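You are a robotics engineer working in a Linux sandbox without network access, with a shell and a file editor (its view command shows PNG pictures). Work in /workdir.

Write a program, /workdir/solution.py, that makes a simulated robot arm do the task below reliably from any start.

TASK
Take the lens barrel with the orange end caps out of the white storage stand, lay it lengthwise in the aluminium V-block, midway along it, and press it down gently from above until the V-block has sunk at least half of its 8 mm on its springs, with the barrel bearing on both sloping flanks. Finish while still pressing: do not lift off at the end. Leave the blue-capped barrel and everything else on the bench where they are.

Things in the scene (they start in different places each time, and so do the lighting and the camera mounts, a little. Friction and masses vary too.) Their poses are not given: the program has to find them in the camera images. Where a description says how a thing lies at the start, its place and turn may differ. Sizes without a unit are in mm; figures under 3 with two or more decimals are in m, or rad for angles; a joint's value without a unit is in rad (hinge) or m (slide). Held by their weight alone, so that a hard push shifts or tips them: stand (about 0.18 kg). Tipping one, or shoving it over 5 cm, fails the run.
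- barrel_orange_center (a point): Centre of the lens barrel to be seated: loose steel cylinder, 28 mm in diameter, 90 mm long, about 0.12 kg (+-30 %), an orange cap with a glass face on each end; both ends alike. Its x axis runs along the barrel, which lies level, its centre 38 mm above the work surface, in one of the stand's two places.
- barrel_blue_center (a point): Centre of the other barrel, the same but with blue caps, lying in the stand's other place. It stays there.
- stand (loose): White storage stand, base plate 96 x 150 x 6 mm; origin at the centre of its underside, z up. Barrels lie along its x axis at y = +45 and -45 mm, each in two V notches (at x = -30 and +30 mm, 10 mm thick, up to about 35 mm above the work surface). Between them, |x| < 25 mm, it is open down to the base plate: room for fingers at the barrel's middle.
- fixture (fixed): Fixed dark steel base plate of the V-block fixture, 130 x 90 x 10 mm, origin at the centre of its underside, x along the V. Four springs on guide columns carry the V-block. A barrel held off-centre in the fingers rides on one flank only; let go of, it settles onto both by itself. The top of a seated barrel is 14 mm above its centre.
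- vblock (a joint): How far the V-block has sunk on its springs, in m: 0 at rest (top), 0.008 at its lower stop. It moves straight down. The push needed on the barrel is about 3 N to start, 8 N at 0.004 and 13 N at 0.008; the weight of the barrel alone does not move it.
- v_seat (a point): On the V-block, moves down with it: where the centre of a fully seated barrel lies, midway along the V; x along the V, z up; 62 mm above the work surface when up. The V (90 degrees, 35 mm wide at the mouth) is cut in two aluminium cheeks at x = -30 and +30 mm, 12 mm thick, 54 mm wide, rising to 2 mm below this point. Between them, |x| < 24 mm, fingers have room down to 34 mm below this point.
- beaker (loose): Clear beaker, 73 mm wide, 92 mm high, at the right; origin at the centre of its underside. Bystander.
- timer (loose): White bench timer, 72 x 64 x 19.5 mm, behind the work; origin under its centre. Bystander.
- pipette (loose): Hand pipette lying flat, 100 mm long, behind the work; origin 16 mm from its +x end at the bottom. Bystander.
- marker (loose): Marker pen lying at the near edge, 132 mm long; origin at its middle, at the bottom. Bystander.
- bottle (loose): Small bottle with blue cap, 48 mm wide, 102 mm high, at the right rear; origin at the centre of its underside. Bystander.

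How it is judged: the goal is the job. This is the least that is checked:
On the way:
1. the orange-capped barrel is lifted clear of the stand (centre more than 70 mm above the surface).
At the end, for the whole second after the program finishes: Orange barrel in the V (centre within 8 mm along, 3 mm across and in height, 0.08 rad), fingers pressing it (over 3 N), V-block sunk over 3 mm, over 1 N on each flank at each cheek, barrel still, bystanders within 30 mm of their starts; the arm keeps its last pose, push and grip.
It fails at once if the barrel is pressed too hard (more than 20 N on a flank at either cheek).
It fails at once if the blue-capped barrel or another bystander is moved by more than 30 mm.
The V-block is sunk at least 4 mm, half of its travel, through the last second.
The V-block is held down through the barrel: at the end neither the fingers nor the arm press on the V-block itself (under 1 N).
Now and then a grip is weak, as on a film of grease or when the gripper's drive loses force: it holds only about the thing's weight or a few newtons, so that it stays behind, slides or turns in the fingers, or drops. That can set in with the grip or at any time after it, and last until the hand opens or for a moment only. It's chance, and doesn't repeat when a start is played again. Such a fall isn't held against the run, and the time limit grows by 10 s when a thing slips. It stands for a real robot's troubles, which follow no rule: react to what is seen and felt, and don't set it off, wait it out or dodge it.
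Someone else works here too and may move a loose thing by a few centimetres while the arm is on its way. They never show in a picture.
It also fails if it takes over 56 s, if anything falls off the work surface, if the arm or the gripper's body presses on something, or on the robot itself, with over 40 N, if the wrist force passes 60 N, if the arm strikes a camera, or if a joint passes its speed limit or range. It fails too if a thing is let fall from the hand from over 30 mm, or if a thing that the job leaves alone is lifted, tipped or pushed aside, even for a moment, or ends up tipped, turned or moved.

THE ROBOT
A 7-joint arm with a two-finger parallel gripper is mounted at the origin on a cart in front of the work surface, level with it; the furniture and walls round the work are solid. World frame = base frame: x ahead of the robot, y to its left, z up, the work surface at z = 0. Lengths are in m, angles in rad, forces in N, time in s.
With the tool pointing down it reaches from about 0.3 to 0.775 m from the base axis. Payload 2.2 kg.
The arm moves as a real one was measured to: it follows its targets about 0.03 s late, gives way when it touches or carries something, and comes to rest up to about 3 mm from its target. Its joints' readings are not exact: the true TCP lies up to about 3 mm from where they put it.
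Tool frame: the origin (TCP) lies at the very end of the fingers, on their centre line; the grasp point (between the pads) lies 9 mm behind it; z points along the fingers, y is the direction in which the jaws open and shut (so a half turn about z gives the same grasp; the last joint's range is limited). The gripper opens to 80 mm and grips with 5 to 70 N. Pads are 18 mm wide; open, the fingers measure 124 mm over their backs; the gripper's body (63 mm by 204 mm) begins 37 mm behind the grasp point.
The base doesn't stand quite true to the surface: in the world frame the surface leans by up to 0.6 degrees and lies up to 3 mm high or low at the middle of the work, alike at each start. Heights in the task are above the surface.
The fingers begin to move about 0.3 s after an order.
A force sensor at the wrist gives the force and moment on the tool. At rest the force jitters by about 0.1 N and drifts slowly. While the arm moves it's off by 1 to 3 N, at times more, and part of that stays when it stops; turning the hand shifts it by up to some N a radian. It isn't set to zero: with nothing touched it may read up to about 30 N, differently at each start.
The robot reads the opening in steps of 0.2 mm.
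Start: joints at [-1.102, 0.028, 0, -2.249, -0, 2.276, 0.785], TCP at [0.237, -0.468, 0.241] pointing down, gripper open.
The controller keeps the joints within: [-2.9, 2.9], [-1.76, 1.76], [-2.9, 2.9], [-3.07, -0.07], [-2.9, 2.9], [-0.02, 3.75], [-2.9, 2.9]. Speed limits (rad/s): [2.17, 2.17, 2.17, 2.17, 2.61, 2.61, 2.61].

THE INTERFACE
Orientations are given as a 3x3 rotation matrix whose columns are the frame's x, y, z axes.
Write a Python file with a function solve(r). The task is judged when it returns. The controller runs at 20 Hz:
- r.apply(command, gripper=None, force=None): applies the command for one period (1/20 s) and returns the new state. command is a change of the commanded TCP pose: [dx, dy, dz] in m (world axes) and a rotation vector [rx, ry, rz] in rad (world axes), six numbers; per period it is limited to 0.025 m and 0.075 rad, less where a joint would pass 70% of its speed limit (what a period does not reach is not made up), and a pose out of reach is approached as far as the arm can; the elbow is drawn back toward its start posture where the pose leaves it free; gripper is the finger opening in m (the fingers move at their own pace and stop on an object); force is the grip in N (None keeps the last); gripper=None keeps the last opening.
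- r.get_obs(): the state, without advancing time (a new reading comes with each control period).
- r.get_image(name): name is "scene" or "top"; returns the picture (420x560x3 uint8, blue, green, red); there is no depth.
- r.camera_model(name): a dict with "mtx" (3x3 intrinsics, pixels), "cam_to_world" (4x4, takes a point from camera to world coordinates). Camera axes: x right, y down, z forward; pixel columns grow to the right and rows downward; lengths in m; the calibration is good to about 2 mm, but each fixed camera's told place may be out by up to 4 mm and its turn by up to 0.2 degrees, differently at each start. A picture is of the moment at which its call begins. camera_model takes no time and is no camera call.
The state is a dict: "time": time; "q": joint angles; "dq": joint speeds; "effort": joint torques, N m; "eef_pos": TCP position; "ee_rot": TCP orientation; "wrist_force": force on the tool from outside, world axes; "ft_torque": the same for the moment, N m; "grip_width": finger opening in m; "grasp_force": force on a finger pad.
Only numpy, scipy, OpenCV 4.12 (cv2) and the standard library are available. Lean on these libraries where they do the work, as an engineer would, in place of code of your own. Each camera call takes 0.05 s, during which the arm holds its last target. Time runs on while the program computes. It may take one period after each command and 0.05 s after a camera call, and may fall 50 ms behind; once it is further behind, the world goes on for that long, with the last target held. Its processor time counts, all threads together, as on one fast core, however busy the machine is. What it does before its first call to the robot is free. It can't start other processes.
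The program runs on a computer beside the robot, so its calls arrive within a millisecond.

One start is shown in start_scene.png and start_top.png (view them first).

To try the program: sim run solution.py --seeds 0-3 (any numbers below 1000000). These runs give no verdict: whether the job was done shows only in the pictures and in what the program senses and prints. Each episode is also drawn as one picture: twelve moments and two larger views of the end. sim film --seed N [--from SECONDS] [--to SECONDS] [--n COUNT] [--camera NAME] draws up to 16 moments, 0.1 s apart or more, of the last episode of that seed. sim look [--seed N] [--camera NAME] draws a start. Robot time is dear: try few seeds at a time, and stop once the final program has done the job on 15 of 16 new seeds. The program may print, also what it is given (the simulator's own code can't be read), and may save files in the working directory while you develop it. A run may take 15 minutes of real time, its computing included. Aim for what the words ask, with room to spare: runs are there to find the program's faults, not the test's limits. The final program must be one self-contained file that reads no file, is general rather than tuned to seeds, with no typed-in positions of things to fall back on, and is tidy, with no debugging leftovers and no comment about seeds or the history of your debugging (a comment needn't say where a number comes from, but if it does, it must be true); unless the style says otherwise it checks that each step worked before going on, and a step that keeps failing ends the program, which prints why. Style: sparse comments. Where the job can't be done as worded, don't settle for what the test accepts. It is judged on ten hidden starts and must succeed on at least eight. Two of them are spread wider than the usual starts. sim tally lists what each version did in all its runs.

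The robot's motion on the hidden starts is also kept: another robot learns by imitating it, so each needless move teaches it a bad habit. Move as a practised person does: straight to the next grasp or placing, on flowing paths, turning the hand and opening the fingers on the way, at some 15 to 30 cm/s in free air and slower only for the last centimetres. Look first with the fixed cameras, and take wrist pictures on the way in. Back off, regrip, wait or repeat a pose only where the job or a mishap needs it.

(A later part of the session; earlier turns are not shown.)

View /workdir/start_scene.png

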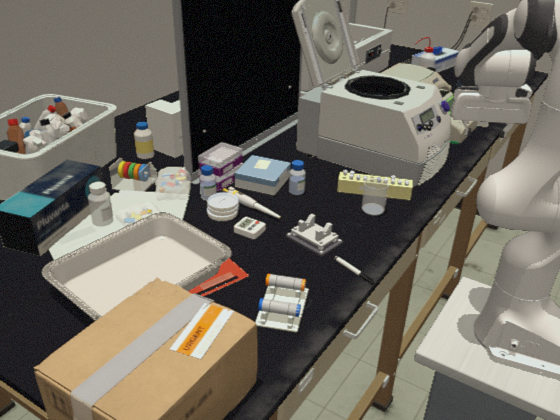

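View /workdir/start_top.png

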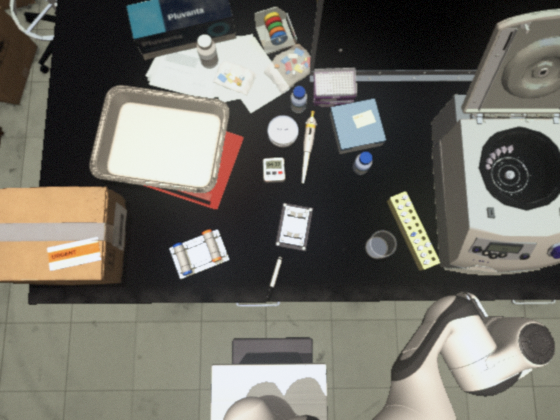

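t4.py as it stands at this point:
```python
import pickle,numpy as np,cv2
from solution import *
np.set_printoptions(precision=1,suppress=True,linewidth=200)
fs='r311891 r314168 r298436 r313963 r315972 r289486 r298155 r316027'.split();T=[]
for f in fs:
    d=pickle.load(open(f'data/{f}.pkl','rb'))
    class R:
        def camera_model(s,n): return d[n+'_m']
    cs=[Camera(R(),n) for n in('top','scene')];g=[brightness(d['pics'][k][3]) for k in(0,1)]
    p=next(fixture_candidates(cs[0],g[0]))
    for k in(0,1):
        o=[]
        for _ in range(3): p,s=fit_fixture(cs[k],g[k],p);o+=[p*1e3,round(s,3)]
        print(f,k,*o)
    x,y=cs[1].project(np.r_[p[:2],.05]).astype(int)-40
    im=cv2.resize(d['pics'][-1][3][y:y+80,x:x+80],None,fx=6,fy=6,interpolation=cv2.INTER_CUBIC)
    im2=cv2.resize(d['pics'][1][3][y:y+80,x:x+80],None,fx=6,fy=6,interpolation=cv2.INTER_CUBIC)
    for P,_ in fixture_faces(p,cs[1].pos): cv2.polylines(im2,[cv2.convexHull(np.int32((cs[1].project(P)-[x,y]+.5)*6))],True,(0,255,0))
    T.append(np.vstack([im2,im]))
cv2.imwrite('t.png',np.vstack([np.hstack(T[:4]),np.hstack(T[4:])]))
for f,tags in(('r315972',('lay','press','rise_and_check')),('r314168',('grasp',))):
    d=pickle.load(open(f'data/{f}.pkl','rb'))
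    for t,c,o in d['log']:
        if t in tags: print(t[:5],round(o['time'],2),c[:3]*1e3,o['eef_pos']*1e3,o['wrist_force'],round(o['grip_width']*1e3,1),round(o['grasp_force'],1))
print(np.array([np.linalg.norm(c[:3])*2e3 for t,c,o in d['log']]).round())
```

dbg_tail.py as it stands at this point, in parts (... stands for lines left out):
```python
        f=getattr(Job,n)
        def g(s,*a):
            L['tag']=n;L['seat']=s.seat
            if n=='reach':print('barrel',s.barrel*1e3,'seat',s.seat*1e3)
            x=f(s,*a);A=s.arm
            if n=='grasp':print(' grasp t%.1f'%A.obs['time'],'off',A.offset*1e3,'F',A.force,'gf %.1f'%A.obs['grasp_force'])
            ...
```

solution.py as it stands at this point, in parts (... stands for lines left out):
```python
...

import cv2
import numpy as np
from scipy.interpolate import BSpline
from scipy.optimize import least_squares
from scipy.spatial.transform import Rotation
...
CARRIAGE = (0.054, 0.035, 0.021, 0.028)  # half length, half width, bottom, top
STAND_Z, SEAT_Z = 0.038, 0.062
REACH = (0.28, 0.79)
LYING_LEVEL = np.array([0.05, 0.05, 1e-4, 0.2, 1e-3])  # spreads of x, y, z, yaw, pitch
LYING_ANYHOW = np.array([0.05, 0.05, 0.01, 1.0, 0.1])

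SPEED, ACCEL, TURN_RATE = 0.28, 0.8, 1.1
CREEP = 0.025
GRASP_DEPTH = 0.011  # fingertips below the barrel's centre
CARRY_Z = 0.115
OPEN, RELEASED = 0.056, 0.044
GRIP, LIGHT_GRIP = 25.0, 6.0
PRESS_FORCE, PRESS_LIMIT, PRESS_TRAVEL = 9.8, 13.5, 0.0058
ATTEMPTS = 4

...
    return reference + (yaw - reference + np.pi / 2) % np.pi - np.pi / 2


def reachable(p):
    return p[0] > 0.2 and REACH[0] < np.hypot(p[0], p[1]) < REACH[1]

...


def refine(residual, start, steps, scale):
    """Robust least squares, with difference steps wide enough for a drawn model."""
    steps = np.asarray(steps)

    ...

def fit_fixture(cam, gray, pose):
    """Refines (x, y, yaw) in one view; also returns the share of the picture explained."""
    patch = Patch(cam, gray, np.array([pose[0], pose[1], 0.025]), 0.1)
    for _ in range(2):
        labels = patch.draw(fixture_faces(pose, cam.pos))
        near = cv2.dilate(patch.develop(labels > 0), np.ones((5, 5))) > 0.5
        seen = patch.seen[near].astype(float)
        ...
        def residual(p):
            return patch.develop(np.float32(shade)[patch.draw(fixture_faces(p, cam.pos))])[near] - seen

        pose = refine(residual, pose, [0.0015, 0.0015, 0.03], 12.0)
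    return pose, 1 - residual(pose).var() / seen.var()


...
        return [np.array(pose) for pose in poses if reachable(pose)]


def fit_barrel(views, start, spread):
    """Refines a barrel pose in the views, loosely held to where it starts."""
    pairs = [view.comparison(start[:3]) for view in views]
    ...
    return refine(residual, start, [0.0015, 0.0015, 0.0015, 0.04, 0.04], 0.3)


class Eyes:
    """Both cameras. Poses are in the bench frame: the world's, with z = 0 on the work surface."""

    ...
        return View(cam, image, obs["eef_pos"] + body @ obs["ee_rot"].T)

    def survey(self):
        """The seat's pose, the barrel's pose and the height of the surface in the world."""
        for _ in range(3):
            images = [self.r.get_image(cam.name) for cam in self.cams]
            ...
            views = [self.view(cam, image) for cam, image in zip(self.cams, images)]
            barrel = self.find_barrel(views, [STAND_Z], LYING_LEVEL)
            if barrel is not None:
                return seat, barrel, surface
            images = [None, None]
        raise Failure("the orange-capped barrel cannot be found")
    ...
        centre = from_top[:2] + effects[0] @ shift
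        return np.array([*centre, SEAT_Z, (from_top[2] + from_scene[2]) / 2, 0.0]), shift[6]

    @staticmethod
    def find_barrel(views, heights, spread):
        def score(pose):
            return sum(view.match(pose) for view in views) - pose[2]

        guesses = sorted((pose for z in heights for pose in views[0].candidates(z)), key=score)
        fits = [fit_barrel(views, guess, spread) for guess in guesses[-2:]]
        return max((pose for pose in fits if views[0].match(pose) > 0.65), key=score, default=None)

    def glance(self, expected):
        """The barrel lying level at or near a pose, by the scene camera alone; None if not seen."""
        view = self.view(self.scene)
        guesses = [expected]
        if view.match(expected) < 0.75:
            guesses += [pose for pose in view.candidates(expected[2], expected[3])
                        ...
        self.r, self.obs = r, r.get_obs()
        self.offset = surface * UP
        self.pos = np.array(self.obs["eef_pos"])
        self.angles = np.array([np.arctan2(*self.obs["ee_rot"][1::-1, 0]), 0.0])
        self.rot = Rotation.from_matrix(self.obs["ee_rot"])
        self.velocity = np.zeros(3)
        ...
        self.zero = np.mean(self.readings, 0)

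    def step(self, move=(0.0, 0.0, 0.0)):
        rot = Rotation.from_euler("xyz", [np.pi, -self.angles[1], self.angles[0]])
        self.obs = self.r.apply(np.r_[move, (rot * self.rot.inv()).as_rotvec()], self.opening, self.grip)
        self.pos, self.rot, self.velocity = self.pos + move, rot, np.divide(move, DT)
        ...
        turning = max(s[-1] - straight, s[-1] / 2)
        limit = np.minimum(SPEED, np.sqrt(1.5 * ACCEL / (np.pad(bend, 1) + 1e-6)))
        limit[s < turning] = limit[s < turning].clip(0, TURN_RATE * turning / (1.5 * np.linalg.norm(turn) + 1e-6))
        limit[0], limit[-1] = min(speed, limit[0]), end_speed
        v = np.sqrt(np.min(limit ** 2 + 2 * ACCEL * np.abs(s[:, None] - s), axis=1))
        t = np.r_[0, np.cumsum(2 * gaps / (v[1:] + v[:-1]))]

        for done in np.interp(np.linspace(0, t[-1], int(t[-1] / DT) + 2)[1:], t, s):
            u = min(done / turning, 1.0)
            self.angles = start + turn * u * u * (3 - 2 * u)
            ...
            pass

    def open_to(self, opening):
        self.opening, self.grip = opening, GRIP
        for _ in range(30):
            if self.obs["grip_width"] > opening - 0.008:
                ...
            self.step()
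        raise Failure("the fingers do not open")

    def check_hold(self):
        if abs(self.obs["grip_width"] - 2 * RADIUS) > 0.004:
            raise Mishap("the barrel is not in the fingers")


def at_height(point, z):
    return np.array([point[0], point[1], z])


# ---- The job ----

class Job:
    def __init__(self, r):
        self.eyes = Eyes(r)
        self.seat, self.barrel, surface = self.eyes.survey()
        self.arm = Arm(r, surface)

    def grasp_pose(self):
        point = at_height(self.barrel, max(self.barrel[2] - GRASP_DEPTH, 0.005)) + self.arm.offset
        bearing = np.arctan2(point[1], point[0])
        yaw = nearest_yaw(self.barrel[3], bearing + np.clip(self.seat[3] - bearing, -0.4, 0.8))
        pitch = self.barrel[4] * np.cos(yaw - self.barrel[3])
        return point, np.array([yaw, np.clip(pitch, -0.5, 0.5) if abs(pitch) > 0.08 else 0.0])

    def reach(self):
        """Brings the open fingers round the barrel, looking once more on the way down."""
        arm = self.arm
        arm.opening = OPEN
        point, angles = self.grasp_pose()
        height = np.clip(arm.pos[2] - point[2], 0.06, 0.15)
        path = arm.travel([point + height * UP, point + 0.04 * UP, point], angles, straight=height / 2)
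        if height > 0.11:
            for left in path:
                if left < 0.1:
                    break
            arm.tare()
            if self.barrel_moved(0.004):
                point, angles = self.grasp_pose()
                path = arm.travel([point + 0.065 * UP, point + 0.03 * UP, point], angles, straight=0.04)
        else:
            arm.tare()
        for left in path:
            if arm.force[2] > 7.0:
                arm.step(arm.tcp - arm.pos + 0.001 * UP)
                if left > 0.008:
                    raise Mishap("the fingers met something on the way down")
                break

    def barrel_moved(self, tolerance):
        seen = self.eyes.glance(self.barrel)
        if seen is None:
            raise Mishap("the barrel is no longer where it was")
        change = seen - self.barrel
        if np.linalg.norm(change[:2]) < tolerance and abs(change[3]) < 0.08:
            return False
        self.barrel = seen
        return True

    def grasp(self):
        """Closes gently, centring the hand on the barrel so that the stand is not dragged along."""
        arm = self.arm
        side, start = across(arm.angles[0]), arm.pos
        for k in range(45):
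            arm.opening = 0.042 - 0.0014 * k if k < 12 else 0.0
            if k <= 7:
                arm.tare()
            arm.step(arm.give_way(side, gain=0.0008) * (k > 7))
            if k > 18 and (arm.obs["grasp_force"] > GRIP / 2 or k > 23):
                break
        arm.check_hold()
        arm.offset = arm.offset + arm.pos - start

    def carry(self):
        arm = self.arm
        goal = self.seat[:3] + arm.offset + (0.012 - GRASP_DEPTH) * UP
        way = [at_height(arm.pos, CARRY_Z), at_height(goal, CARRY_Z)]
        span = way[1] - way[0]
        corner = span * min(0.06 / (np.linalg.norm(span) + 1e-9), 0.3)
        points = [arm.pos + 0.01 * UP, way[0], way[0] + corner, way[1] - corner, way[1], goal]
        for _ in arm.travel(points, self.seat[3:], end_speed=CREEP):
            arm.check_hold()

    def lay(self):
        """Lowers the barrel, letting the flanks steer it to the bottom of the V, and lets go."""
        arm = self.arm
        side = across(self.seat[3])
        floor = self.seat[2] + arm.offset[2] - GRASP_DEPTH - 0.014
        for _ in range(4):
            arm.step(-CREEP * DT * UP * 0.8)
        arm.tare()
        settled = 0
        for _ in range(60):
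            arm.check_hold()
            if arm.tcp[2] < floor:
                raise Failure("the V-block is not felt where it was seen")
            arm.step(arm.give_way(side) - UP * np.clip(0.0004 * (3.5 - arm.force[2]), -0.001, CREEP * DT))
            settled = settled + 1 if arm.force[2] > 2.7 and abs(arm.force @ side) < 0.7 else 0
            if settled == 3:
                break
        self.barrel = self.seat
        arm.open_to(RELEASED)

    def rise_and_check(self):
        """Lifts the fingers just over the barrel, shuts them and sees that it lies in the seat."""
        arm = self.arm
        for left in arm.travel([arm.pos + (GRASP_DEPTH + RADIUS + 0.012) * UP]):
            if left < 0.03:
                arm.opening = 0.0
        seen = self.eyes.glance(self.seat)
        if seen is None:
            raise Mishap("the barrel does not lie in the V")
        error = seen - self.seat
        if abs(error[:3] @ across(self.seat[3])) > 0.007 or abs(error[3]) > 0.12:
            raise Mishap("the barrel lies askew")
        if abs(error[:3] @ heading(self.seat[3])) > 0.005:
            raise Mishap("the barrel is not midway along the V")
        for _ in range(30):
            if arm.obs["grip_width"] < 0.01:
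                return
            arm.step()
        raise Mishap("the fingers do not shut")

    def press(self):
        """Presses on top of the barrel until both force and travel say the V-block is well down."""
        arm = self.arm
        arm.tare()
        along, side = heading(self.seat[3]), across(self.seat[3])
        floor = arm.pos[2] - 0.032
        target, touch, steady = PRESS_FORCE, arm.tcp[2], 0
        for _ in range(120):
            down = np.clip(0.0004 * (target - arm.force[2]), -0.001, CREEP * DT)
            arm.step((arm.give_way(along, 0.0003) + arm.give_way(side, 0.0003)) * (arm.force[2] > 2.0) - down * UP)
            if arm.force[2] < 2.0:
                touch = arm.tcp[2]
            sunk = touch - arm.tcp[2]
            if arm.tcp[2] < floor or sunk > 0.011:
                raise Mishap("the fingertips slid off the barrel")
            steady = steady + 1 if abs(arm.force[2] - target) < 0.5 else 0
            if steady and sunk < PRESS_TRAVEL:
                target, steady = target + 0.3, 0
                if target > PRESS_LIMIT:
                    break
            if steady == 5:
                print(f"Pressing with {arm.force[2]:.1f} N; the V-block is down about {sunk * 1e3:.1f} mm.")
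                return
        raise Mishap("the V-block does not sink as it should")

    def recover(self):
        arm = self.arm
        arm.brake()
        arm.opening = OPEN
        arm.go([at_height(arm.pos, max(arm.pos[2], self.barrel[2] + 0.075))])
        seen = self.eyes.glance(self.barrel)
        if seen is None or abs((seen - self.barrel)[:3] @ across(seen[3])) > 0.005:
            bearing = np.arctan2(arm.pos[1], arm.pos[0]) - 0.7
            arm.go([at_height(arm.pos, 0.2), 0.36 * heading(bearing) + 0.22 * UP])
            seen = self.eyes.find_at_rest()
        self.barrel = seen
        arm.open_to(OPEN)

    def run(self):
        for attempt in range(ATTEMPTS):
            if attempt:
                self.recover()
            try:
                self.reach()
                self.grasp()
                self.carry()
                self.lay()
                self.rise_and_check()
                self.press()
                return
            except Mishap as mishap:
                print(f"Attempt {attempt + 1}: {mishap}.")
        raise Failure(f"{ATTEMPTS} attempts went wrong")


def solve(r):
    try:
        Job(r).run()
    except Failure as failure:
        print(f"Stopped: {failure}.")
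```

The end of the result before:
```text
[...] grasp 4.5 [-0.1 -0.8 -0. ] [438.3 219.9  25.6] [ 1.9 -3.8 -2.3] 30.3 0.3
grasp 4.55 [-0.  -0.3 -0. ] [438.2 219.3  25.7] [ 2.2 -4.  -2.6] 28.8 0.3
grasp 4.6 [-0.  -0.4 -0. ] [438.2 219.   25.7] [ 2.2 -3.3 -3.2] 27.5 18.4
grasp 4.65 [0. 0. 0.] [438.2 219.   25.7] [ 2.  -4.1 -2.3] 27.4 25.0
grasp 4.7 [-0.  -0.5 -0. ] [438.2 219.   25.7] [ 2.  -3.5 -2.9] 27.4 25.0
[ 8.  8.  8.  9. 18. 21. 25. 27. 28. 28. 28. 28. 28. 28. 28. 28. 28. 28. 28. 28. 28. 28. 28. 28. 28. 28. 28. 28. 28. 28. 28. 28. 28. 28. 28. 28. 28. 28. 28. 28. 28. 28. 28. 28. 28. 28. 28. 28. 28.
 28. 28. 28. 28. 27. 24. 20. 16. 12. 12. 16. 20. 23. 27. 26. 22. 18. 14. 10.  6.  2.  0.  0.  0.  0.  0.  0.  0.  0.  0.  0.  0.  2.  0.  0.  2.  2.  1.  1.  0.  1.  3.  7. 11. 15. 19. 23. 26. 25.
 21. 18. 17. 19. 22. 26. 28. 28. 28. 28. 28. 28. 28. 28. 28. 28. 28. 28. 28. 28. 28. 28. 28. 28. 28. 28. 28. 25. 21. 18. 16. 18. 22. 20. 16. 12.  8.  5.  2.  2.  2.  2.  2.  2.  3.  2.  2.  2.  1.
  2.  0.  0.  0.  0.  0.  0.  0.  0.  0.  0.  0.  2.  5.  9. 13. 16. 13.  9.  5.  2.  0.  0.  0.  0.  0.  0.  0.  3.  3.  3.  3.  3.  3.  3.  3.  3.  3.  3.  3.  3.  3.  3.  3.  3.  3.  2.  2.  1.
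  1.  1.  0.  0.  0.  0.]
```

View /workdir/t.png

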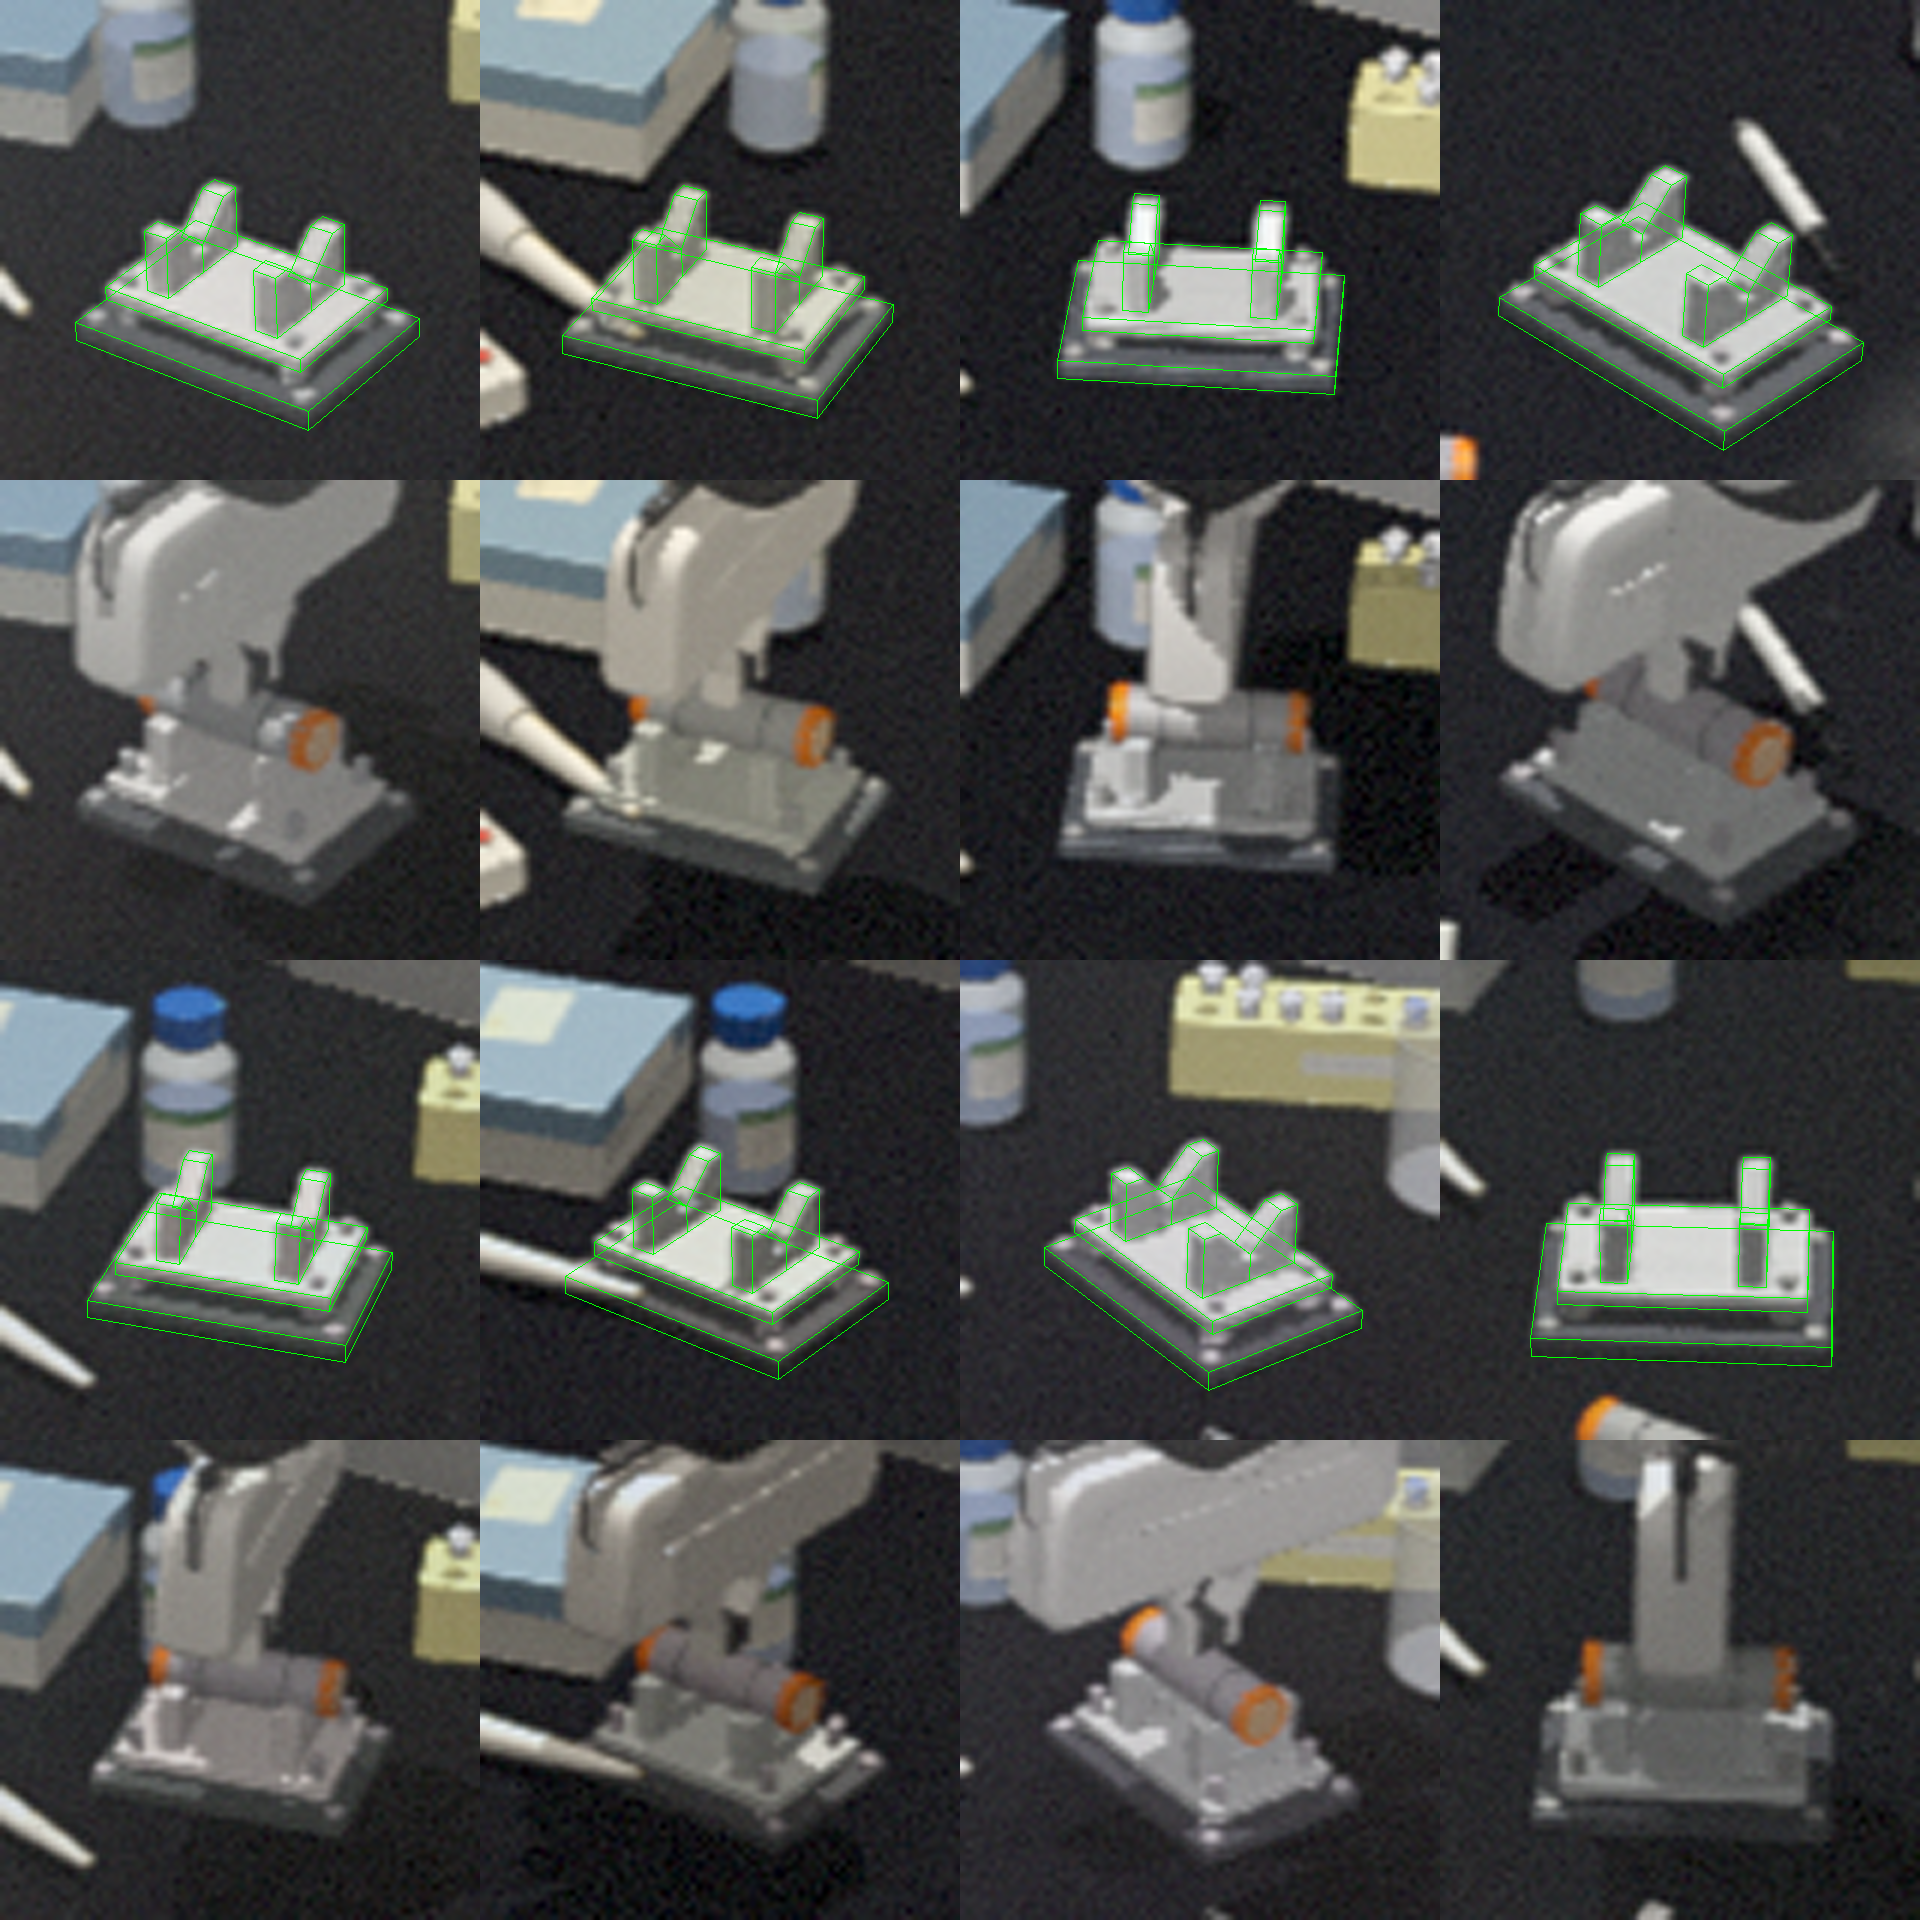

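```bash
cd /workdir; cat > ed.py <<'E'
s=open('solution.py').read()
def rep(a,b):
    global s
    assert s.count(a)==1,(s.count(a),a);s=s.replace(a,b)
def between(a,b,new):
    global s
    i=s.index(a);j=s.index(b,i);s=s[:i]+new+s[j:]
def save():
    open('solution.py','w').write(s);open('dbg.py','w').write(s+open('dbg_tail.py').read())
E
python3 - <<'E'
from ed import *
between("LYING_LEVEL =","\nSPEED","LYING_LEVEL, LYING_ANYHOW = [0, 1, 3], [0, 1, 2, 3, 4]  # unknowns among x, y, z, yaw, pitch\n")
rep("0.28, 0.8, 1.1","0.28, 0.6, 1.1")
rep("GRASP_DEPTH = 0.011","GRASP_DEPTH = 0.0125")
rep("CARRY_Z = 0.115\n","CARRY_Z = 0.115\nLEAN = 0.17  # roll that lifts the right end of the gripper's body over a bottle or beaker\n")
rep("9.8, 13.5, 0.0058","10.0, 13.5, 0.0055")
rep("import BSpline","import BSpline, CubicHermiteSpline")
rep("""    for _ in range(2):
        labels =""","""    sketch = patch.develop(patch.draw([(face, 1 if label < 4 else 4) for face, label in fixture_faces(pose, cam.pos)]))
    x, y, w, h = cv2.boundingRect(cv2.dilate(np.uint8(sketch > 0.5), np.ones((5, 5))))
    found = cv2.minMaxLoc(cv2.matchTemplate(patch.seen, sketch[y:y + h, x:x + w], cv2.TM_CCOEFF_NORMED))[3]
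    pose = np.array([*cam.on_plane(cam.project(middle) + found - (x, y), middle[2])[:2], pose[2]])
    for _ in range(6):
        labels =""")
rep("""    patch = Patch(cam, gray, np.array([pose[0], pose[1], 0.025]), 0.1)
""","""    middle = at_height(pose, 0.025)
    patch = Patch(cam, gray, middle, 0.11)
""")
rep("""        pose = refine(residual, pose, [0.0015, 0.0015, 0.03], 12.0)
""","""        before, pose = pose, refine(residual, pose, np.diag([0.0015, 0.0015, 0.03]), 12.0)
        if np.linalg.norm((pose - before)[:2]) < 0.0002:
            break
""")
between('    """Robust least squares, with',"    def jac",'''    """Robust least squares along the rows of `steps`, which are wide enough for a drawn model."""

    def fun(u):
        return residual(start + u @ steps)

''')
between("def at_height","# ---- The job","")
rep("def reachable","def at_height(point, z):\n    return np.array([point[0], point[1], z])\n\n\ndef reachable")
between("def fit_barrel","class Eyes",'''def fit_barrel(views, start, unknowns):
    """Refines a barrel pose in the views, loosely held to where it starts."""
    pairs = [view.comparison(start[:3]) for view in views]
    stiffness = np.array([5.0, 5.0, 30.0, 1.0, 1.0])

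    def residual(pose):
        return np.concatenate([(drawn(pose) - seen).ravel() for seen, drawn in pairs] + [stiffness * (pose - start)])

    return refine(residual, start, np.diag([0.0015, 0.0015, 0.0015, 0.04, 0.04])[unknowns], 0.3)


''')
rep("def find_barrel(views, heights, spread)","def find_barrel(views, heights, unknowns)")
rep("fit_barrel(views, guess, spread)","fit_barrel(views, guess, unknowns)")
rep('''"""The seat's pose, the barrel's pose and the height of the surface in the world."""''','''"""Seat pose, barrel pose, the surface's height in the world, and whether the seat is crowded."""''')
rep("return seat, barrel, surface","return seat, barrel, surface, self.crowded(brightness(images[0]), seat)")
rep("""    @staticmethod
    def find_barrel""",'''    def crowded(self, gray, seat):
        """Whether anything shows where the right end of the gripper's body will be over the seat."""
        along, side = heading(seat[3]), across(nearest_yaw(seat[3], 0.0))
        points = [at_height(seat, 0.095) + u * along - v * side
                  for u, v in product(np.linspace(-0.05, 0.05, 20), np.linspace(0.06, 0.115, 12))]
        cols, rows = np.int32(self.top.project(np.array(points))).T
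        return np.mean(gray[rows, cols] > 50) > 0.04

    def behind_carton(self, pose):
        ends = pose[:3] + np.outer([-1, 1], HALF_LENGTH * heading(pose[3]))
        return any(Patch(self.scene, self.scene.blind, end, 0.003).seen.any() for end in ends)

    @staticmethod
    def find_barrel''')
between("    def glance","        guesses = [expected]",'''    def glance(self, expected, cam):
        """The barrel lying level at or near a pose, by one camera; None if it is not seen."""
        view = self.view(cam)
''')
rep('''[1::-1, 0]), 0.0])''','''[1::-1, 0]), 0.0, 0.0])  # yaw, pitch, roll''')
rep("[np.pi, -self.angles[1]","[np.pi + self.angles[2], -self.angles[1]")
rep("""        limit[0], limit[-1] =""","""        limit = np.minimum(limit, CREEP + 5.0 * (s[-1] - s))
        limit[0], limit[-1] =""")
rep("np.interp(np.linspace(0, t[-1], int(t[-1] / DT) + 2)[1:], t, s)","CubicHermiteSpline(t, s, v)(np.linspace(0, t[-1], int(t[-1] / DT) + 2)[1:])")
rep("""    def check_hold""",'''    def ease_off(self):
        self.step(self.tcp - self.pos + 0.001 * UP)
        self.step()

    def check_hold''')
between("class Job","    def run",'''class Job:
    def __init__(self, r):
        self.eyes = Eyes(r)
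        self.seat, self.barrel, surface, crowded = self.eyes.survey()
        self.roll = -LEAN if crowded else 0.0
        self.arm = Arm(r, surface)

    def grasp_pose(self):
        point = at_height(self.barrel, max(self.barrel[2] - GRASP_DEPTH, 0.003)) + self.arm.offset
        bearing = np.arctan2(point[1], point[0])
        yaw = nearest_yaw(self.barrel[3], bearing + np.clip(self.seat[3] - bearing, -0.4, 0.8))
        pitch = self.barrel[4] * np.cos(yaw - self.barrel[3])
        pitch = np.clip(pitch, -0.5, 0.5) if abs(pitch) > 0.08 else 0.0
        roll = self.roll if np.linalg.norm((self.barrel - self.seat)[:2]) < 0.04 else 0.0
        return point + GRASP_DEPTH * roll * across(yaw), np.array([yaw, pitch, roll])

    def look_again(self, cam, tolerance, must_see=False):
        """Updates the barrel's pose and says whether it has moved."""
        seen = self.eyes.glance(self.barrel, cam)
        if seen is None:
            if must_see:
                raise Mishap("the barrel is no longer where it was")
            return False
        change = seen - self.barrel
        if np.linalg.norm(change[:2]) < tolerance and abs(change[3]) * HALF_LENGTH < tolerance:
            return False
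        self.barrel = seen
        return True

    def reach(self):
        """Brings the open fingers round the barrel, following it if it is moved meanwhile."""
        arm, eyes = self.arm, self.eyes
        arm.opening = OPEN

        def plan():
            point, angles = self.grasp_pose()
            height = np.clip(0.7 * (arm.pos[2] - point[2]), 0.065, 0.15)
            return arm.travel([point + height * UP, point + 0.035 * UP, point], angles, straight=height / 2)

        def follow_until(distance):
            next(left for left in path if left < distance)

        path = plan()
        hidden = eyes.behind_carton(self.barrel)
        if hidden and self.barrel[1] - arm.pos[1] > 0.3:
            follow_until(0.36)
            if self.look_again(eyes.top, 0.004):
                path = plan()
        if arm.pos[2] - self.barrel[2] > 0.1:
            follow_until(0.1)
            if self.look_again(eyes.scene, 0.004, must_see=not hidden):
                path = plan()
        arm.tare()
        for left in path:
            if arm.force[2] > 7.0:
                arm.ease_off()
                if left > 0.008:
                    raise Mishap("the fingers met something on the way down")
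                break

    def grasp(self):
        """Closes gently, centring the hand on the barrel so that the stand is not dragged along."""
        arm = self.arm
        if self.look_again(self.eyes.scene, 0.009):
            raise Mishap("the barrel moved at the last moment")
        side, start = across(arm.angles[0]), arm.pos
        for k in range(26):
            arm.opening = 0.042 - 0.0014 * k if k < 12 else 0.0
            fingers_moving = k > 7
            if not fingers_moving:
                arm.tare()
            arm.step(arm.give_way(side, gain=0.0008) * fingers_moving)
            if k > 16 and arm.obs["grasp_force"] > GRIP / 2:
                break
        arm.check_hold()
        arm.offset = arm.offset + arm.pos - start

    def carry(self):
        arm = self.arm
        goal = self.seat[:3] + arm.offset + 0.011 * UP + GRASP_DEPTH * (self.roll * across(self.seat[3]) - UP)
        span = at_height(goal - arm.pos, 0.0)
        distance = np.linalg.norm(span) + 1e-9
        height = CARRY_Z if distance > 0.025 else goal[2] + 0.012
        rise, fall, corner = at_height(arm.pos, height), at_height(goal, height), span * min(0.07 / distance, 0.3)
        points = [arm.pos + 0.01 * UP, rise, rise + corner, fall - corner, fall, goal]
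        for left in arm.travel(points, np.array([self.seat[3], 0.0, self.roll]), end_speed=CREEP):
            arm.check_hold()
            if left > 0.035:
                arm.tare()
            elif arm.force[2] > 6.0:
                arm.ease_off()
                return
        arm.tare()

    def lay(self):
        """Lowers the barrel, letting the flanks steer it to the bottom of the V, and lets go."""
        arm = self.arm
        self.barrel = self.seat
        side = across(self.seat[3])
        seated = self.seat[2] + arm.offset[2] - GRASP_DEPTH
        settled = 0
        for _ in range(70):
            arm.step(arm.give_way(side) - UP * np.clip(0.0004 * (3.5 - arm.force[2]), -0.001, CREEP * DT))
            arm.check_hold()
            if arm.tcp[2] < seated - 0.014:
                raise Failure("the V-block is not felt where it was seen")
            touching, high = arm.force[2] > 2.7, arm.tcp[2] > seated + 0.007
            if touching and high:
                arm.grip = LIGHT_GRIP  # lets a barrel that has turned in the fingers swing level
            settled = settled + 1 if touching and abs(arm.force @ side) < 0.7 else 0
            if settled >= (14 if high else 2):
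                break
        arm.open_to(RELEASED)

    def rise_and_check(self):
        """Lifts the fingers just over the barrel, shuts them and sees that it lies in the seat."""
        arm = self.arm
        along, side = heading(self.seat[3]), across(self.seat[3])
        over = at_height(arm.pos - GRASP_DEPTH * self.roll * side, self.seat[2] + arm.offset[2] + RADIUS + 0.008)
        for left in arm.travel([over], np.array([self.seat[3], 0.0, 0.0]), straight=0.0):
            if left < 0.02:
                arm.opening, arm.grip = 0.0, GRIP
        seen = self.eyes.glance(self.seat, self.eyes.scene)
        if seen is None:
            raise Mishap("the barrel does not lie in the V")
        error = seen - self.seat
        if abs(error[:3] @ side) > 0.007 or abs(error[3]) > 0.15:
            raise Mishap("the barrel lies askew")
        if abs(error[:3] @ along) > 0.005:
            raise Mishap("the barrel is not midway along the V")
        for _ in range(30):
            arm.step()
            if arm.obs["grip_width"] < 0.012:
                return
        raise Mishap("the fingers do not shut")

    def press(self):
        """Presses on top of the barrel until both force and travel say the V-block is well down."""
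        arm = self.arm
        arm.tare()
        along, side = heading(self.seat[3]), across(self.seat[3])
        floor = arm.pos[2] - 0.027
        target, touch, steady = PRESS_FORCE, None, 0
        for _ in range(120):
            move = -UP * np.clip(0.0005 * (target - arm.force[2]), -0.001, CREEP * DT)
            if touch is not None:
                move += arm.give_way(along, 0.0003) + arm.give_way(side, 0.0003)
            arm.step(move)
            if arm.force[2] < 2.0:
                touch = None
            elif touch is None:
                touch = arm.tcp[2]
            sunk = 0.0 if touch is None else touch - arm.tcp[2]
            if arm.tcp[2] < floor or sunk > 0.011:
                raise Mishap("the fingertips slid off the barrel")
            steady = steady + 1 if abs(arm.force[2] - target) < 0.5 else 0
            if steady and sunk < PRESS_TRAVEL:
                target, steady = target + 0.3, 0
                if target > PRESS_LIMIT:
                    break
            if steady == 5:
                print(f"Pressing with {arm.force[2]:.1f} N; the V-block is down about {sunk * 1e3:.1f} mm.")
                return
        raise Mishap("the V-block does not sink as it should")

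    def recover(self):
        """Finds the barrel again: under the hand if it is still there, else with the arm drawn aside."""
        arm = self.arm
        arm.opening = OPEN
        arm.brake()
        if arm.pos[2] < self.barrel[2] + 0.065:
            arm.go([at_height(arm.pos, self.barrel[2] + 0.07)])
        seen = self.eyes.glance(self.barrel, self.eyes.scene)
        if seen is None or abs((seen - self.barrel)[:3] @ across(seen[3])) > 0.005:
            bearing = np.arctan2(arm.pos[1], arm.pos[0]) - 0.7
            arm.go([at_height(arm.pos, 0.2), 0.36 * heading(bearing) + 0.22 * UP])
            seen = self.eyes.find_at_rest()
        self.barrel = seen
        arm.open_to(OPEN)
        arm.grip = GRIP

''')
rep("self.opening, self.grip = opening, GRIP","self.opening = opening")
save()
E
sed -i "s/'seat',s.seat\*1e3)/'seat',s.seat*1e3,'roll',s.roll)/" dbg_tail.py; cat solution.py dbg_tail.py > dbg.py
python3 t4.py | head -16; sim run dbg.py --seeds 8-19 | grep -v -e drawn -e printed
```

```text
seed 8: stopped at 0.20 s: the program stopped with an error, or used up its computing time (0.2 s)
  peaks (forces smoothed over 0.04 s; joint_speed as a share of its limit): {'wrist_N': 0.04, 'joint_speed': 0.0}
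    Traceback (most recent call last):
      File "/workdir/dbg.py", line 707, in solve
        try:_solve(w)
            ~~~~~~^^^
      File "/workdir/dbg.py", line 674, in solve
        Job(r).run()
        ~~~^^^
      File "/workdir/dbg.py", line 477, in __init__
        self.seat, self.barrel, surface, crowded = self.eyes.survey()
                                                   ~~~~~~~~~~~~~~~~^^
      File "/workdir/dbg.py", line 294, in survey
        fixture = self.find_fixture([brightness(image) for image in images])
      File "/workdir/dbg.py", line 312, in find_fixture
        from_top, top_score = fit_fixture(self.top, grays[0], guess)
                              ~~~~~~~~~~~^^^^^^^^^^^^^^^^^^^^^^^^^^^
      File "/workdir/dbg.py", line 154, in fit_fixture
        labels = patch.draw(fixture_faces(pose, cam.pos))
                            ~~~~~~~~~~~~~^^^^^^^^^^^^^^^
      File "/workdir/dbg.py", line 122, in fixture_faces
        origin = np.array([pose[0], pose[1], 0.0])
    ValueError: setting an array element with a sequence. The requested array has an inhomogeneous shape after 1 dimensions. The detected shape was (3,) + inhomogeneous part.
    r288498
seed 9: stopped at 0.20 s: the program stopped with an error, or used up its computing time (0.2 s)
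  peaks (forces smoothed over 0.04 s; joint_speed as a share of its limit): {'wrist_N': 0.04, 'joint_speed': 0.0}
    Traceback (most recent call last):
      File "/workdir/dbg.py", line 707, in solve
        try:_solve(w)
            ~~~~~~^^^
      File "/workdir/dbg.py", line 674, in solve
        Job(r).run()
        ~~~^^^
      File "/workdir/dbg.py", line 477, in __init__
        self.seat, self.barrel, surface, crowded = self.eyes.survey()
                                                   ~~~~~~~~~~~~~~~~^^
      File "/workdir/dbg.py", line 294, in survey
        fixture = self.find_fixture([brightness(image) for image in images])
      File "/workdir/dbg.py", line 312, in find_fixture
        from_top, top_score = fit_fixture(self.top, grays[0], guess)
                              ~~~~~~~~~~~^^^^^^^^^^^^^^^^^^^^^^^^^^^
      File "/workdir/dbg.py", line 154, in fit_fixture
        labels = patch.draw(fixture_faces(pose, cam.pos))
                            ~~~~~~~~~~~~~^^^^^^^^^^^^^^^
      File "/workdir/dbg.py", line 122, in fixture_faces
        origin = np.array([pose[0], pose[1], 0.0])
    ValueError: setting an array element with a sequence. The requested array has an inhomogeneous shape after 1 dimensions. The detected shape was (3,) + inhomogeneous part.
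    r285860
seed 10: stopped at 0.20 s: the program stopped with an error, or used up its computing time (0.2 s)
  peaks (forces smoothed over 0.04 s; joint_speed as a share of its limit): {'wrist_N': 0.04, 'joint_speed': 0.0}
    Traceback (most recent call last):
      File "/workdir/dbg.py", line 707, in solve
        try:_solve(w)
            ~~~~~~^^^
      File "/workdir/dbg.py", line 674, in solve
        Job(r).run()
        ~~~^^^
      File "/workdir/dbg.py", line 477, in __init__
        self.seat, self.barrel, surface, crowded = self.eyes.survey()
                                                   ~~~~~~~~~~~~~~~~^^
      File "/workdir/dbg.py", line 294, in survey
        fixture = self.find_fixture([brightness(image) for image in images])
      File "/workdir/dbg.py", line 312, in find_fixture
        from_top, top_score = fit_fixture(self.top, grays[0], guess)
                              ~~~~~~~~~~~^^^^^^^^^^^^^^^^^^^^^^^^^^^
      File "/workdir/dbg.py", line 154, in fit_fixture
        labels = patch.draw(fixture_faces(pose, cam.pos))
                            ~~~~~~~~~~~~~^^^^^^^^^^^^^^^
      File "/workdir/dbg.py", line 122, in fixture_faces
        origin = np.array([pose[0], pose[1], 0.0])
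    ValueError: setting an array element with a sequence. The requested array has an inhomogeneous shape after 1 dimensions. The detected shape was (3,) + inhomogeneous part.
    r301917
seed 11: stopped at 0.20 s: the program stopped with an error, or used up its computing time (0.2 s)
  peaks (forces smoothed over 0.04 s; joint_speed as a share of its limit): {'wrist_N': 0.04, 'joint_speed': 0.0}
    Traceback (most recent call last):
      File "/workdir/dbg.py", line 707, in solve
        try:_solve(w)
            ~~~~~~^^^
      File "/workdir/dbg.py", line 674, in solve
        Job(r).run()
        ~~~^^^
      File "/workdir/dbg.py", line 477, in __init__
        self.seat, self.barrel, surface, crowded = self.eyes.survey()
                                                   ~~~~~~~~~~~~~~~~^^
      File "/workdir/dbg.py", line 294, in survey
        fixture = self.find_fixture([brightness(image) for image in images])
      File "/workdir/dbg.py", line 312, in find_fixture
        from_top, top_score = fit_fixture(self.top, grays[0], guess)
                              ~~~~~~~~~~~^^^^^^^^^^^^^^^^^^^^^^^^^^^
      File "/workdir/dbg.py", line 154, in fit_fixture
        labels = patch.draw(fixture_faces(pose, cam.pos))
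                            ~~~~~~~~~~~~~^^^^^^^^^^^^^^^
      File "/workdir/dbg.py", line 122, in fixture_faces
        origin = np.array([pose[0], pose[1], 0.0])
    ValueError: setting an array element with a sequence. The requested array has an inhomogeneous shape after 1 dimensions. The detected shape was (3,) + inhomogeneous part.
    r291776
seed 12: stopped at 0.20 s: the program stopped with an error, or used up its computing time (0.2 s)
  peaks (forces smoothed over 0.04 s; joint_speed as a share of its limit): {'wrist_N': 0.04, 'joint_speed': 0.0}
    Traceback (most recent call last):
      File "/workdir/dbg.py", line 707, in solve
        try:_solve(w)
            ~~~~~~^^^
      File "/workdir/dbg.py", line 674, in solve
        Job(r).run()
        ~~~^^^
      File "/workdir/dbg.py", line 477, in __init__
        self.seat, self.barrel, surface, crowded = self.eyes.survey()
                                                   ~~~~~~~~~~~~~~~~^^
      File "/workdir/dbg.py", line 294, in survey
        fixture = self.find_fixture([brightness(image) for image in images])
      File "/workdir/dbg.py", line 312, in find_fixture
        from_top, top_score = fit_fixture(self.top, grays[0], guess)
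                              ~~~~~~~~~~~^^^^^^^^^^^^^^^^^^^^^^^^^^^
      File "/workdir/dbg.py", line 154, in fit_fixture
        labels = patch.draw(fixture_faces(pose, cam.pos))
                            ~~~~~~~~~~~~~^^^^^^^^^^^^^^^
      File "/workdir/dbg.py", line 122, in fixture_faces
        origin = np.array([pose[0], pose[1], 0.0])
    ValueError: setting an array element with a sequence. The requested array has an inhomogeneous shape after 1 dimensions. The detected shape was (3,) + inhomogeneous part.
    r295106
seed 13: stopped at 0.20 s: the program stopped with an error, or used up its computing time (0.2 s)
  peaks (forces smoothed over 0.04 s; joint_speed as a share of its limit): {'wrist_N': 0.04, 'joint_speed': 0.0}
    Traceback (most recent call last):
      File "/workdir/dbg.py", line 707, in solve
        try:_solve(w)
            ~~~~~~^^^
      File "/workdir/dbg.py", line 674, in solve
        Job(r).run()
        ~~~^^^
      File "/workdir/dbg.py", line 477, in __init__
        self.seat, self.barrel, surface, crowded = self.eyes.survey()
                                                   ~~~~~~~~~~~~~~~~^^
      File "/workdir/dbg.py", line 294, in survey
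        fixture = self.find_fixture([brightness(image) for image in images])
      File "/workdir/dbg.py", line 312, in find_fixture
        from_top, top_score = fit_fixture(self.top, grays[0], guess)
                              ~~~~~~~~~~~^^^^^^^^^^^^^^^^^^^^^^^^^^^
      File "/workdir/dbg.py", line 154, in fit_fixture
        labels = patch.draw(fixture_faces(pose, cam.pos))
                            ~~~~~~~~~~~~~^^^^^^^^^^^^^^^
      File "/workdir/dbg.py", line 122, in fixture_faces
        origin = np.array([pose[0], pose[1], 0.0])
    ValueError: setting an array element with a sequence. The requested array has an inhomogeneous shape after 1 dimensions. The detected shape was (3,) + inhomogeneous part.
    r313480
seed 14: stopped at 0.20 s: the program stopped with an error, or used up its computing time (0.2 s)
  peaks (forces smoothed over 0.04 s; joint_speed as a share of its limit): {'wrist_N': 0.04, 'joint_speed': 0.0}
    Traceback (most recent call last):
      File "/workdir/dbg.py", line 707, in solve
        try:_solve(w)
            ~~~~~~^^^
      File "/workdir/dbg.py", line 674, in solve
        Job(r).run()
        ~~~^^^
      File "/workdir/dbg.py", line 477, in __init__
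        self.seat, self.barrel, surface, crowded = self.eyes.survey()
                                                   ~~~~~~~~~~~~~~~~^^
      File "/workdir/dbg.py", line 294, in survey
        fixture = self.find_fixture([brightness(image) for image in images])
      File "/workdir/dbg.py", line 312, in find_fixture
        from_top, top_score = fit_fixture(self.top, grays[0], guess)
                              ~~~~~~~~~~~^^^^^^^^^^^^^^^^^^^^^^^^^^^
      File "/workdir/dbg.py", line 154, in fit_fixture
        labels = patch.draw(fixture_faces(pose, cam.pos))
                            ~~~~~~~~~~~~~^^^^^^^^^^^^^^^
      File "/workdir/dbg.py", line 122, in fixture_faces
        origin = np.array([pose[0], pose[1], 0.0])
    ValueError: setting an array element with a sequence. The requested array has an inhomogeneous shape after 1 dimensions. The detected shape was (3,) + inhomogeneous part.
    r289808
seed 15: stopped at 0.20 s: the program stopped with an error, or used up its computing time (0.2 s)
  peaks (forces smoothed over 0.04 s; joint_speed as a share of its limit): {'wrist_N': 0.04, 'joint_speed': 0.0}
    Traceback (most recent call last):
      File "/workdir/dbg.py", line 707, in solve
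        try:_solve(w)
            ~~~~~~^^^
      File "/workdir/dbg.py", line 674, in solve
        Job(r).run()
        ~~~^^^
      File "/workdir/dbg.py", line 477, in __init__
        self.seat, self.barrel, surface, crowded = self.eyes.survey()
                                                   ~~~~~~~~~~~~~~~~^^
      File "/workdir/dbg.py", line 294, in survey
        fixture = self.find_fixture([brightness(image) for image in images])
      File "/workdir/dbg.py", line 312, in find_fixture
        from_top, top_score = fit_fixture(self.top, grays[0], guess)
                              ~~~~~~~~~~~^^^^^^^^^^^^^^^^^^^^^^^^^^^
      File "/workdir/dbg.py", line 154, in fit_fixture
        labels = patch.draw(fixture_faces(pose, cam.pos))
                            ~~~~~~~~~~~~~^^^^^^^^^^^^^^^
      File "/workdir/dbg.py", line 122, in fixture_faces
        origin = np.array([pose[0], pose[1], 0.0])
    ValueError: setting an array element with a sequence. The requested array has an inhomogeneous shape after 1 dimensions. The detected shape was (3,) + inhomogeneous part.
    r292191
seed 16: stopped at 0.20 s: the program stopped with an error, or used up its computing time (0.2 s)
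  peaks (forces smoothed over 0.04 s; joint_speed as a share of its limit): {'wrist_N': 0.04, 'joint_speed': 0.0}
    Traceback (most recent call last):
      File "/workdir/dbg.py", line 707, in solve
        try:_solve(w)
            ~~~~~~^^^
      File "/workdir/dbg.py", line 674, in solve
        Job(r).run()
        ~~~^^^
      File "/workdir/dbg.py", line 477, in __init__
        self.seat, self.barrel, surface, crowded = self.eyes.survey()
                                                   ~~~~~~~~~~~~~~~~^^
      File "/workdir/dbg.py", line 294, in survey
        fixture = self.find_fixture([brightness(image) for image in images])
      File "/workdir/dbg.py", line 312, in find_fixture
        from_top, top_score = fit_fixture(self.top, grays[0], guess)
                              ~~~~~~~~~~~^^^^^^^^^^^^^^^^^^^^^^^^^^^
      File "/workdir/dbg.py", line 154, in fit_fixture
        labels = patch.draw(fixture_faces(pose, cam.pos))
                            ~~~~~~~~~~~~~^^^^^^^^^^^^^^^
      File "/workdir/dbg.py", line 122, in fixture_faces
        origin = np.array([pose[0], pose[1], 0.0])
    ValueError: setting an array element with a sequence. The requested array has an inhomogeneous shape after 1 dimensions. The detected shape was (3,) + inhomogeneous part.
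    r288400
seed 17: stopped at 0.20 s: the program stopped with an error, or used up its computing time (0.2 s)
  peaks (forces smoothed over 0.04 s; joint_speed as a share of its limit): {'wrist_N': 0.04, 'joint_speed': 0.0}
    Traceback (most recent call last):
      File "/workdir/dbg.py", line 707, in solve
        try:_solve(w)
            ~~~~~~^^^
      File "/workdir/dbg.py", line 674, in solve
        Job(r).run()
        ~~~^^^
      File "/workdir/dbg.py", line 477, in __init__
        self.seat, self.barrel, surface, crowded = self.eyes.survey()
                                                   ~~~~~~~~~~~~~~~~^^
      File "/workdir/dbg.py", line 294, in survey
        fixture = self.find_fixture([brightness(image) for image in images])
      File "/workdir/dbg.py", line 312, in find_fixture
        from_top, top_score = fit_fixture(self.top, grays[0], guess)
                              ~~~~~~~~~~~^^^^^^^^^^^^^^^^^^^^^^^^^^^
      File "/workdir/dbg.py", line 154, in fit_fixture
        labels = patch.draw(fixture_faces(pose, cam.pos))
                            ~~~~~~~~~~~~~^^^^^^^^^^^^^^^
      File "/workdir/dbg.py", line 122, in fixture_faces
        origin = np.array([pose[0], pose[1], 0.0])
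    ValueError: setting an array element with a sequence. The requested array has an inhomogeneous shape after 1 dimensions. The detected shape was (3,) + inhomogeneous part.
    r311604
seed 18: stopped at 0.20 s: the program stopped with an error, or used up its computing time (0.2 s)
  peaks (forces smoothed over 0.04 s; joint_speed as a share of its limit): {'wrist_N': 0.04, 'joint_speed': 0.0}
    Traceback (most recent call last):
      File "/workdir/dbg.py", line 707, in solve
        try:_solve(w)
            ~~~~~~^^^
      File "/workdir/dbg.py", line 674, in solve
        Job(r).run()
        ~~~^^^
      File "/workdir/dbg.py", line 477, in __init__
        self.seat, self.barrel, surface, crowded = self.eyes.survey()
                                                   ~~~~~~~~~~~~~~~~^^
      File "/workdir/dbg.py", line 294, in survey
        fixture = self.find_fixture([brightness(image) for image in images])
      File "/workdir/dbg.py", line 312, in find_fixture
        from_top, top_score = fit_fixture(self.top, grays[0], guess)
                              ~~~~~~~~~~~^^^^^^^^^^^^^^^^^^^^^^^^^^^
      File "/workdir/dbg.py", line 154, in fit_fixture
        labels = patch.draw(fixture_faces(pose, cam.pos))
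                            ~~~~~~~~~~~~~^^^^^^^^^^^^^^^
      File "/workdir/dbg.py", line 122, in fixture_faces
        origin = np.array([pose[0], pose[1], 0.0])
    ValueError: setting an array element with a sequence. The requested array has an inhomogeneous shape after 1 dimensions. The detected shape was (3,) + inhomogeneous part.
    r283473
seed 19: stopped at 0.20 s: the program stopped with an error, or used up its computing time (0.2 s)
  peaks (forces smoothed over 0.04 s; joint_speed as a share of its limit): {'wrist_N': 0.04, 'joint_speed': 0.0}
    Traceback (most recent call last):
      File "/workdir/dbg.py", line 707, in solve
        try:_solve(w)
            ~~~~~~^^^
      File "/workdir/dbg.py", line 674, in solve
        Job(r).run()
        ~~~^^^
      File "/workdir/dbg.py", line 477, in __init__
        self.seat, self.barrel, surface, crowded = self.eyes.survey()
                                                   ~~~~~~~~~~~~~~~~^^
      File "/workdir/dbg.py", line 294, in survey
        fixture = self.find_fixture([brightness(image) for image in images])
      File "/workdir/dbg.py", line 312, in find_fixture
        from_top, top_score = fit_fixture(self.top, grays[0], guess)
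                              ~~~~~~~~~~~^^^^^^^^^^^^^^^^^^^^^^^^^^^
      File "/workdir/dbg.py", line 154, in fit_fixture
        labels = patch.draw(fixture_faces(pose, cam.pos))
                            ~~~~~~~~~~~~~^^^^^^^^^^^^^^^
      File "/workdir/dbg.py", line 122, in fixture_faces
        origin = np.array([pose[0], pose[1], 0.0])
    ValueError: setting an array element with a sequence. The requested array has an inhomogeneous shape after 1 dimensions. The detected shape was (3,) + inhomogeneous part.
    r293521
12 run
Traceback (most recent call last):
  File "/workdir/t4.py", line 13, in <module>
    for _ in range(3): p,s=fit_fixture(cs[k],g[k],p);o+=[p*1e3,round(s,3)]
                           ~~~~~~~~~~~^^^^^^^^^^^^^^
  File "/workdir/solution.py", line 154, in fit_fixture
    labels = patch.draw(fixture_faces(pose, cam.pos))
                        ~~~~~~~~~~~~~^^^^^^^^^^^^^^^
  File "/workdir/solution.py", line 122, in fixture_faces
    origin = np.array([pose[0], pose[1], 0.0])
ValueError: setting an array element with a sequence. The requested array has an inhomogeneous shape after 1 dimensions. The detected shape was (3,) + inhomogeneous part.
```

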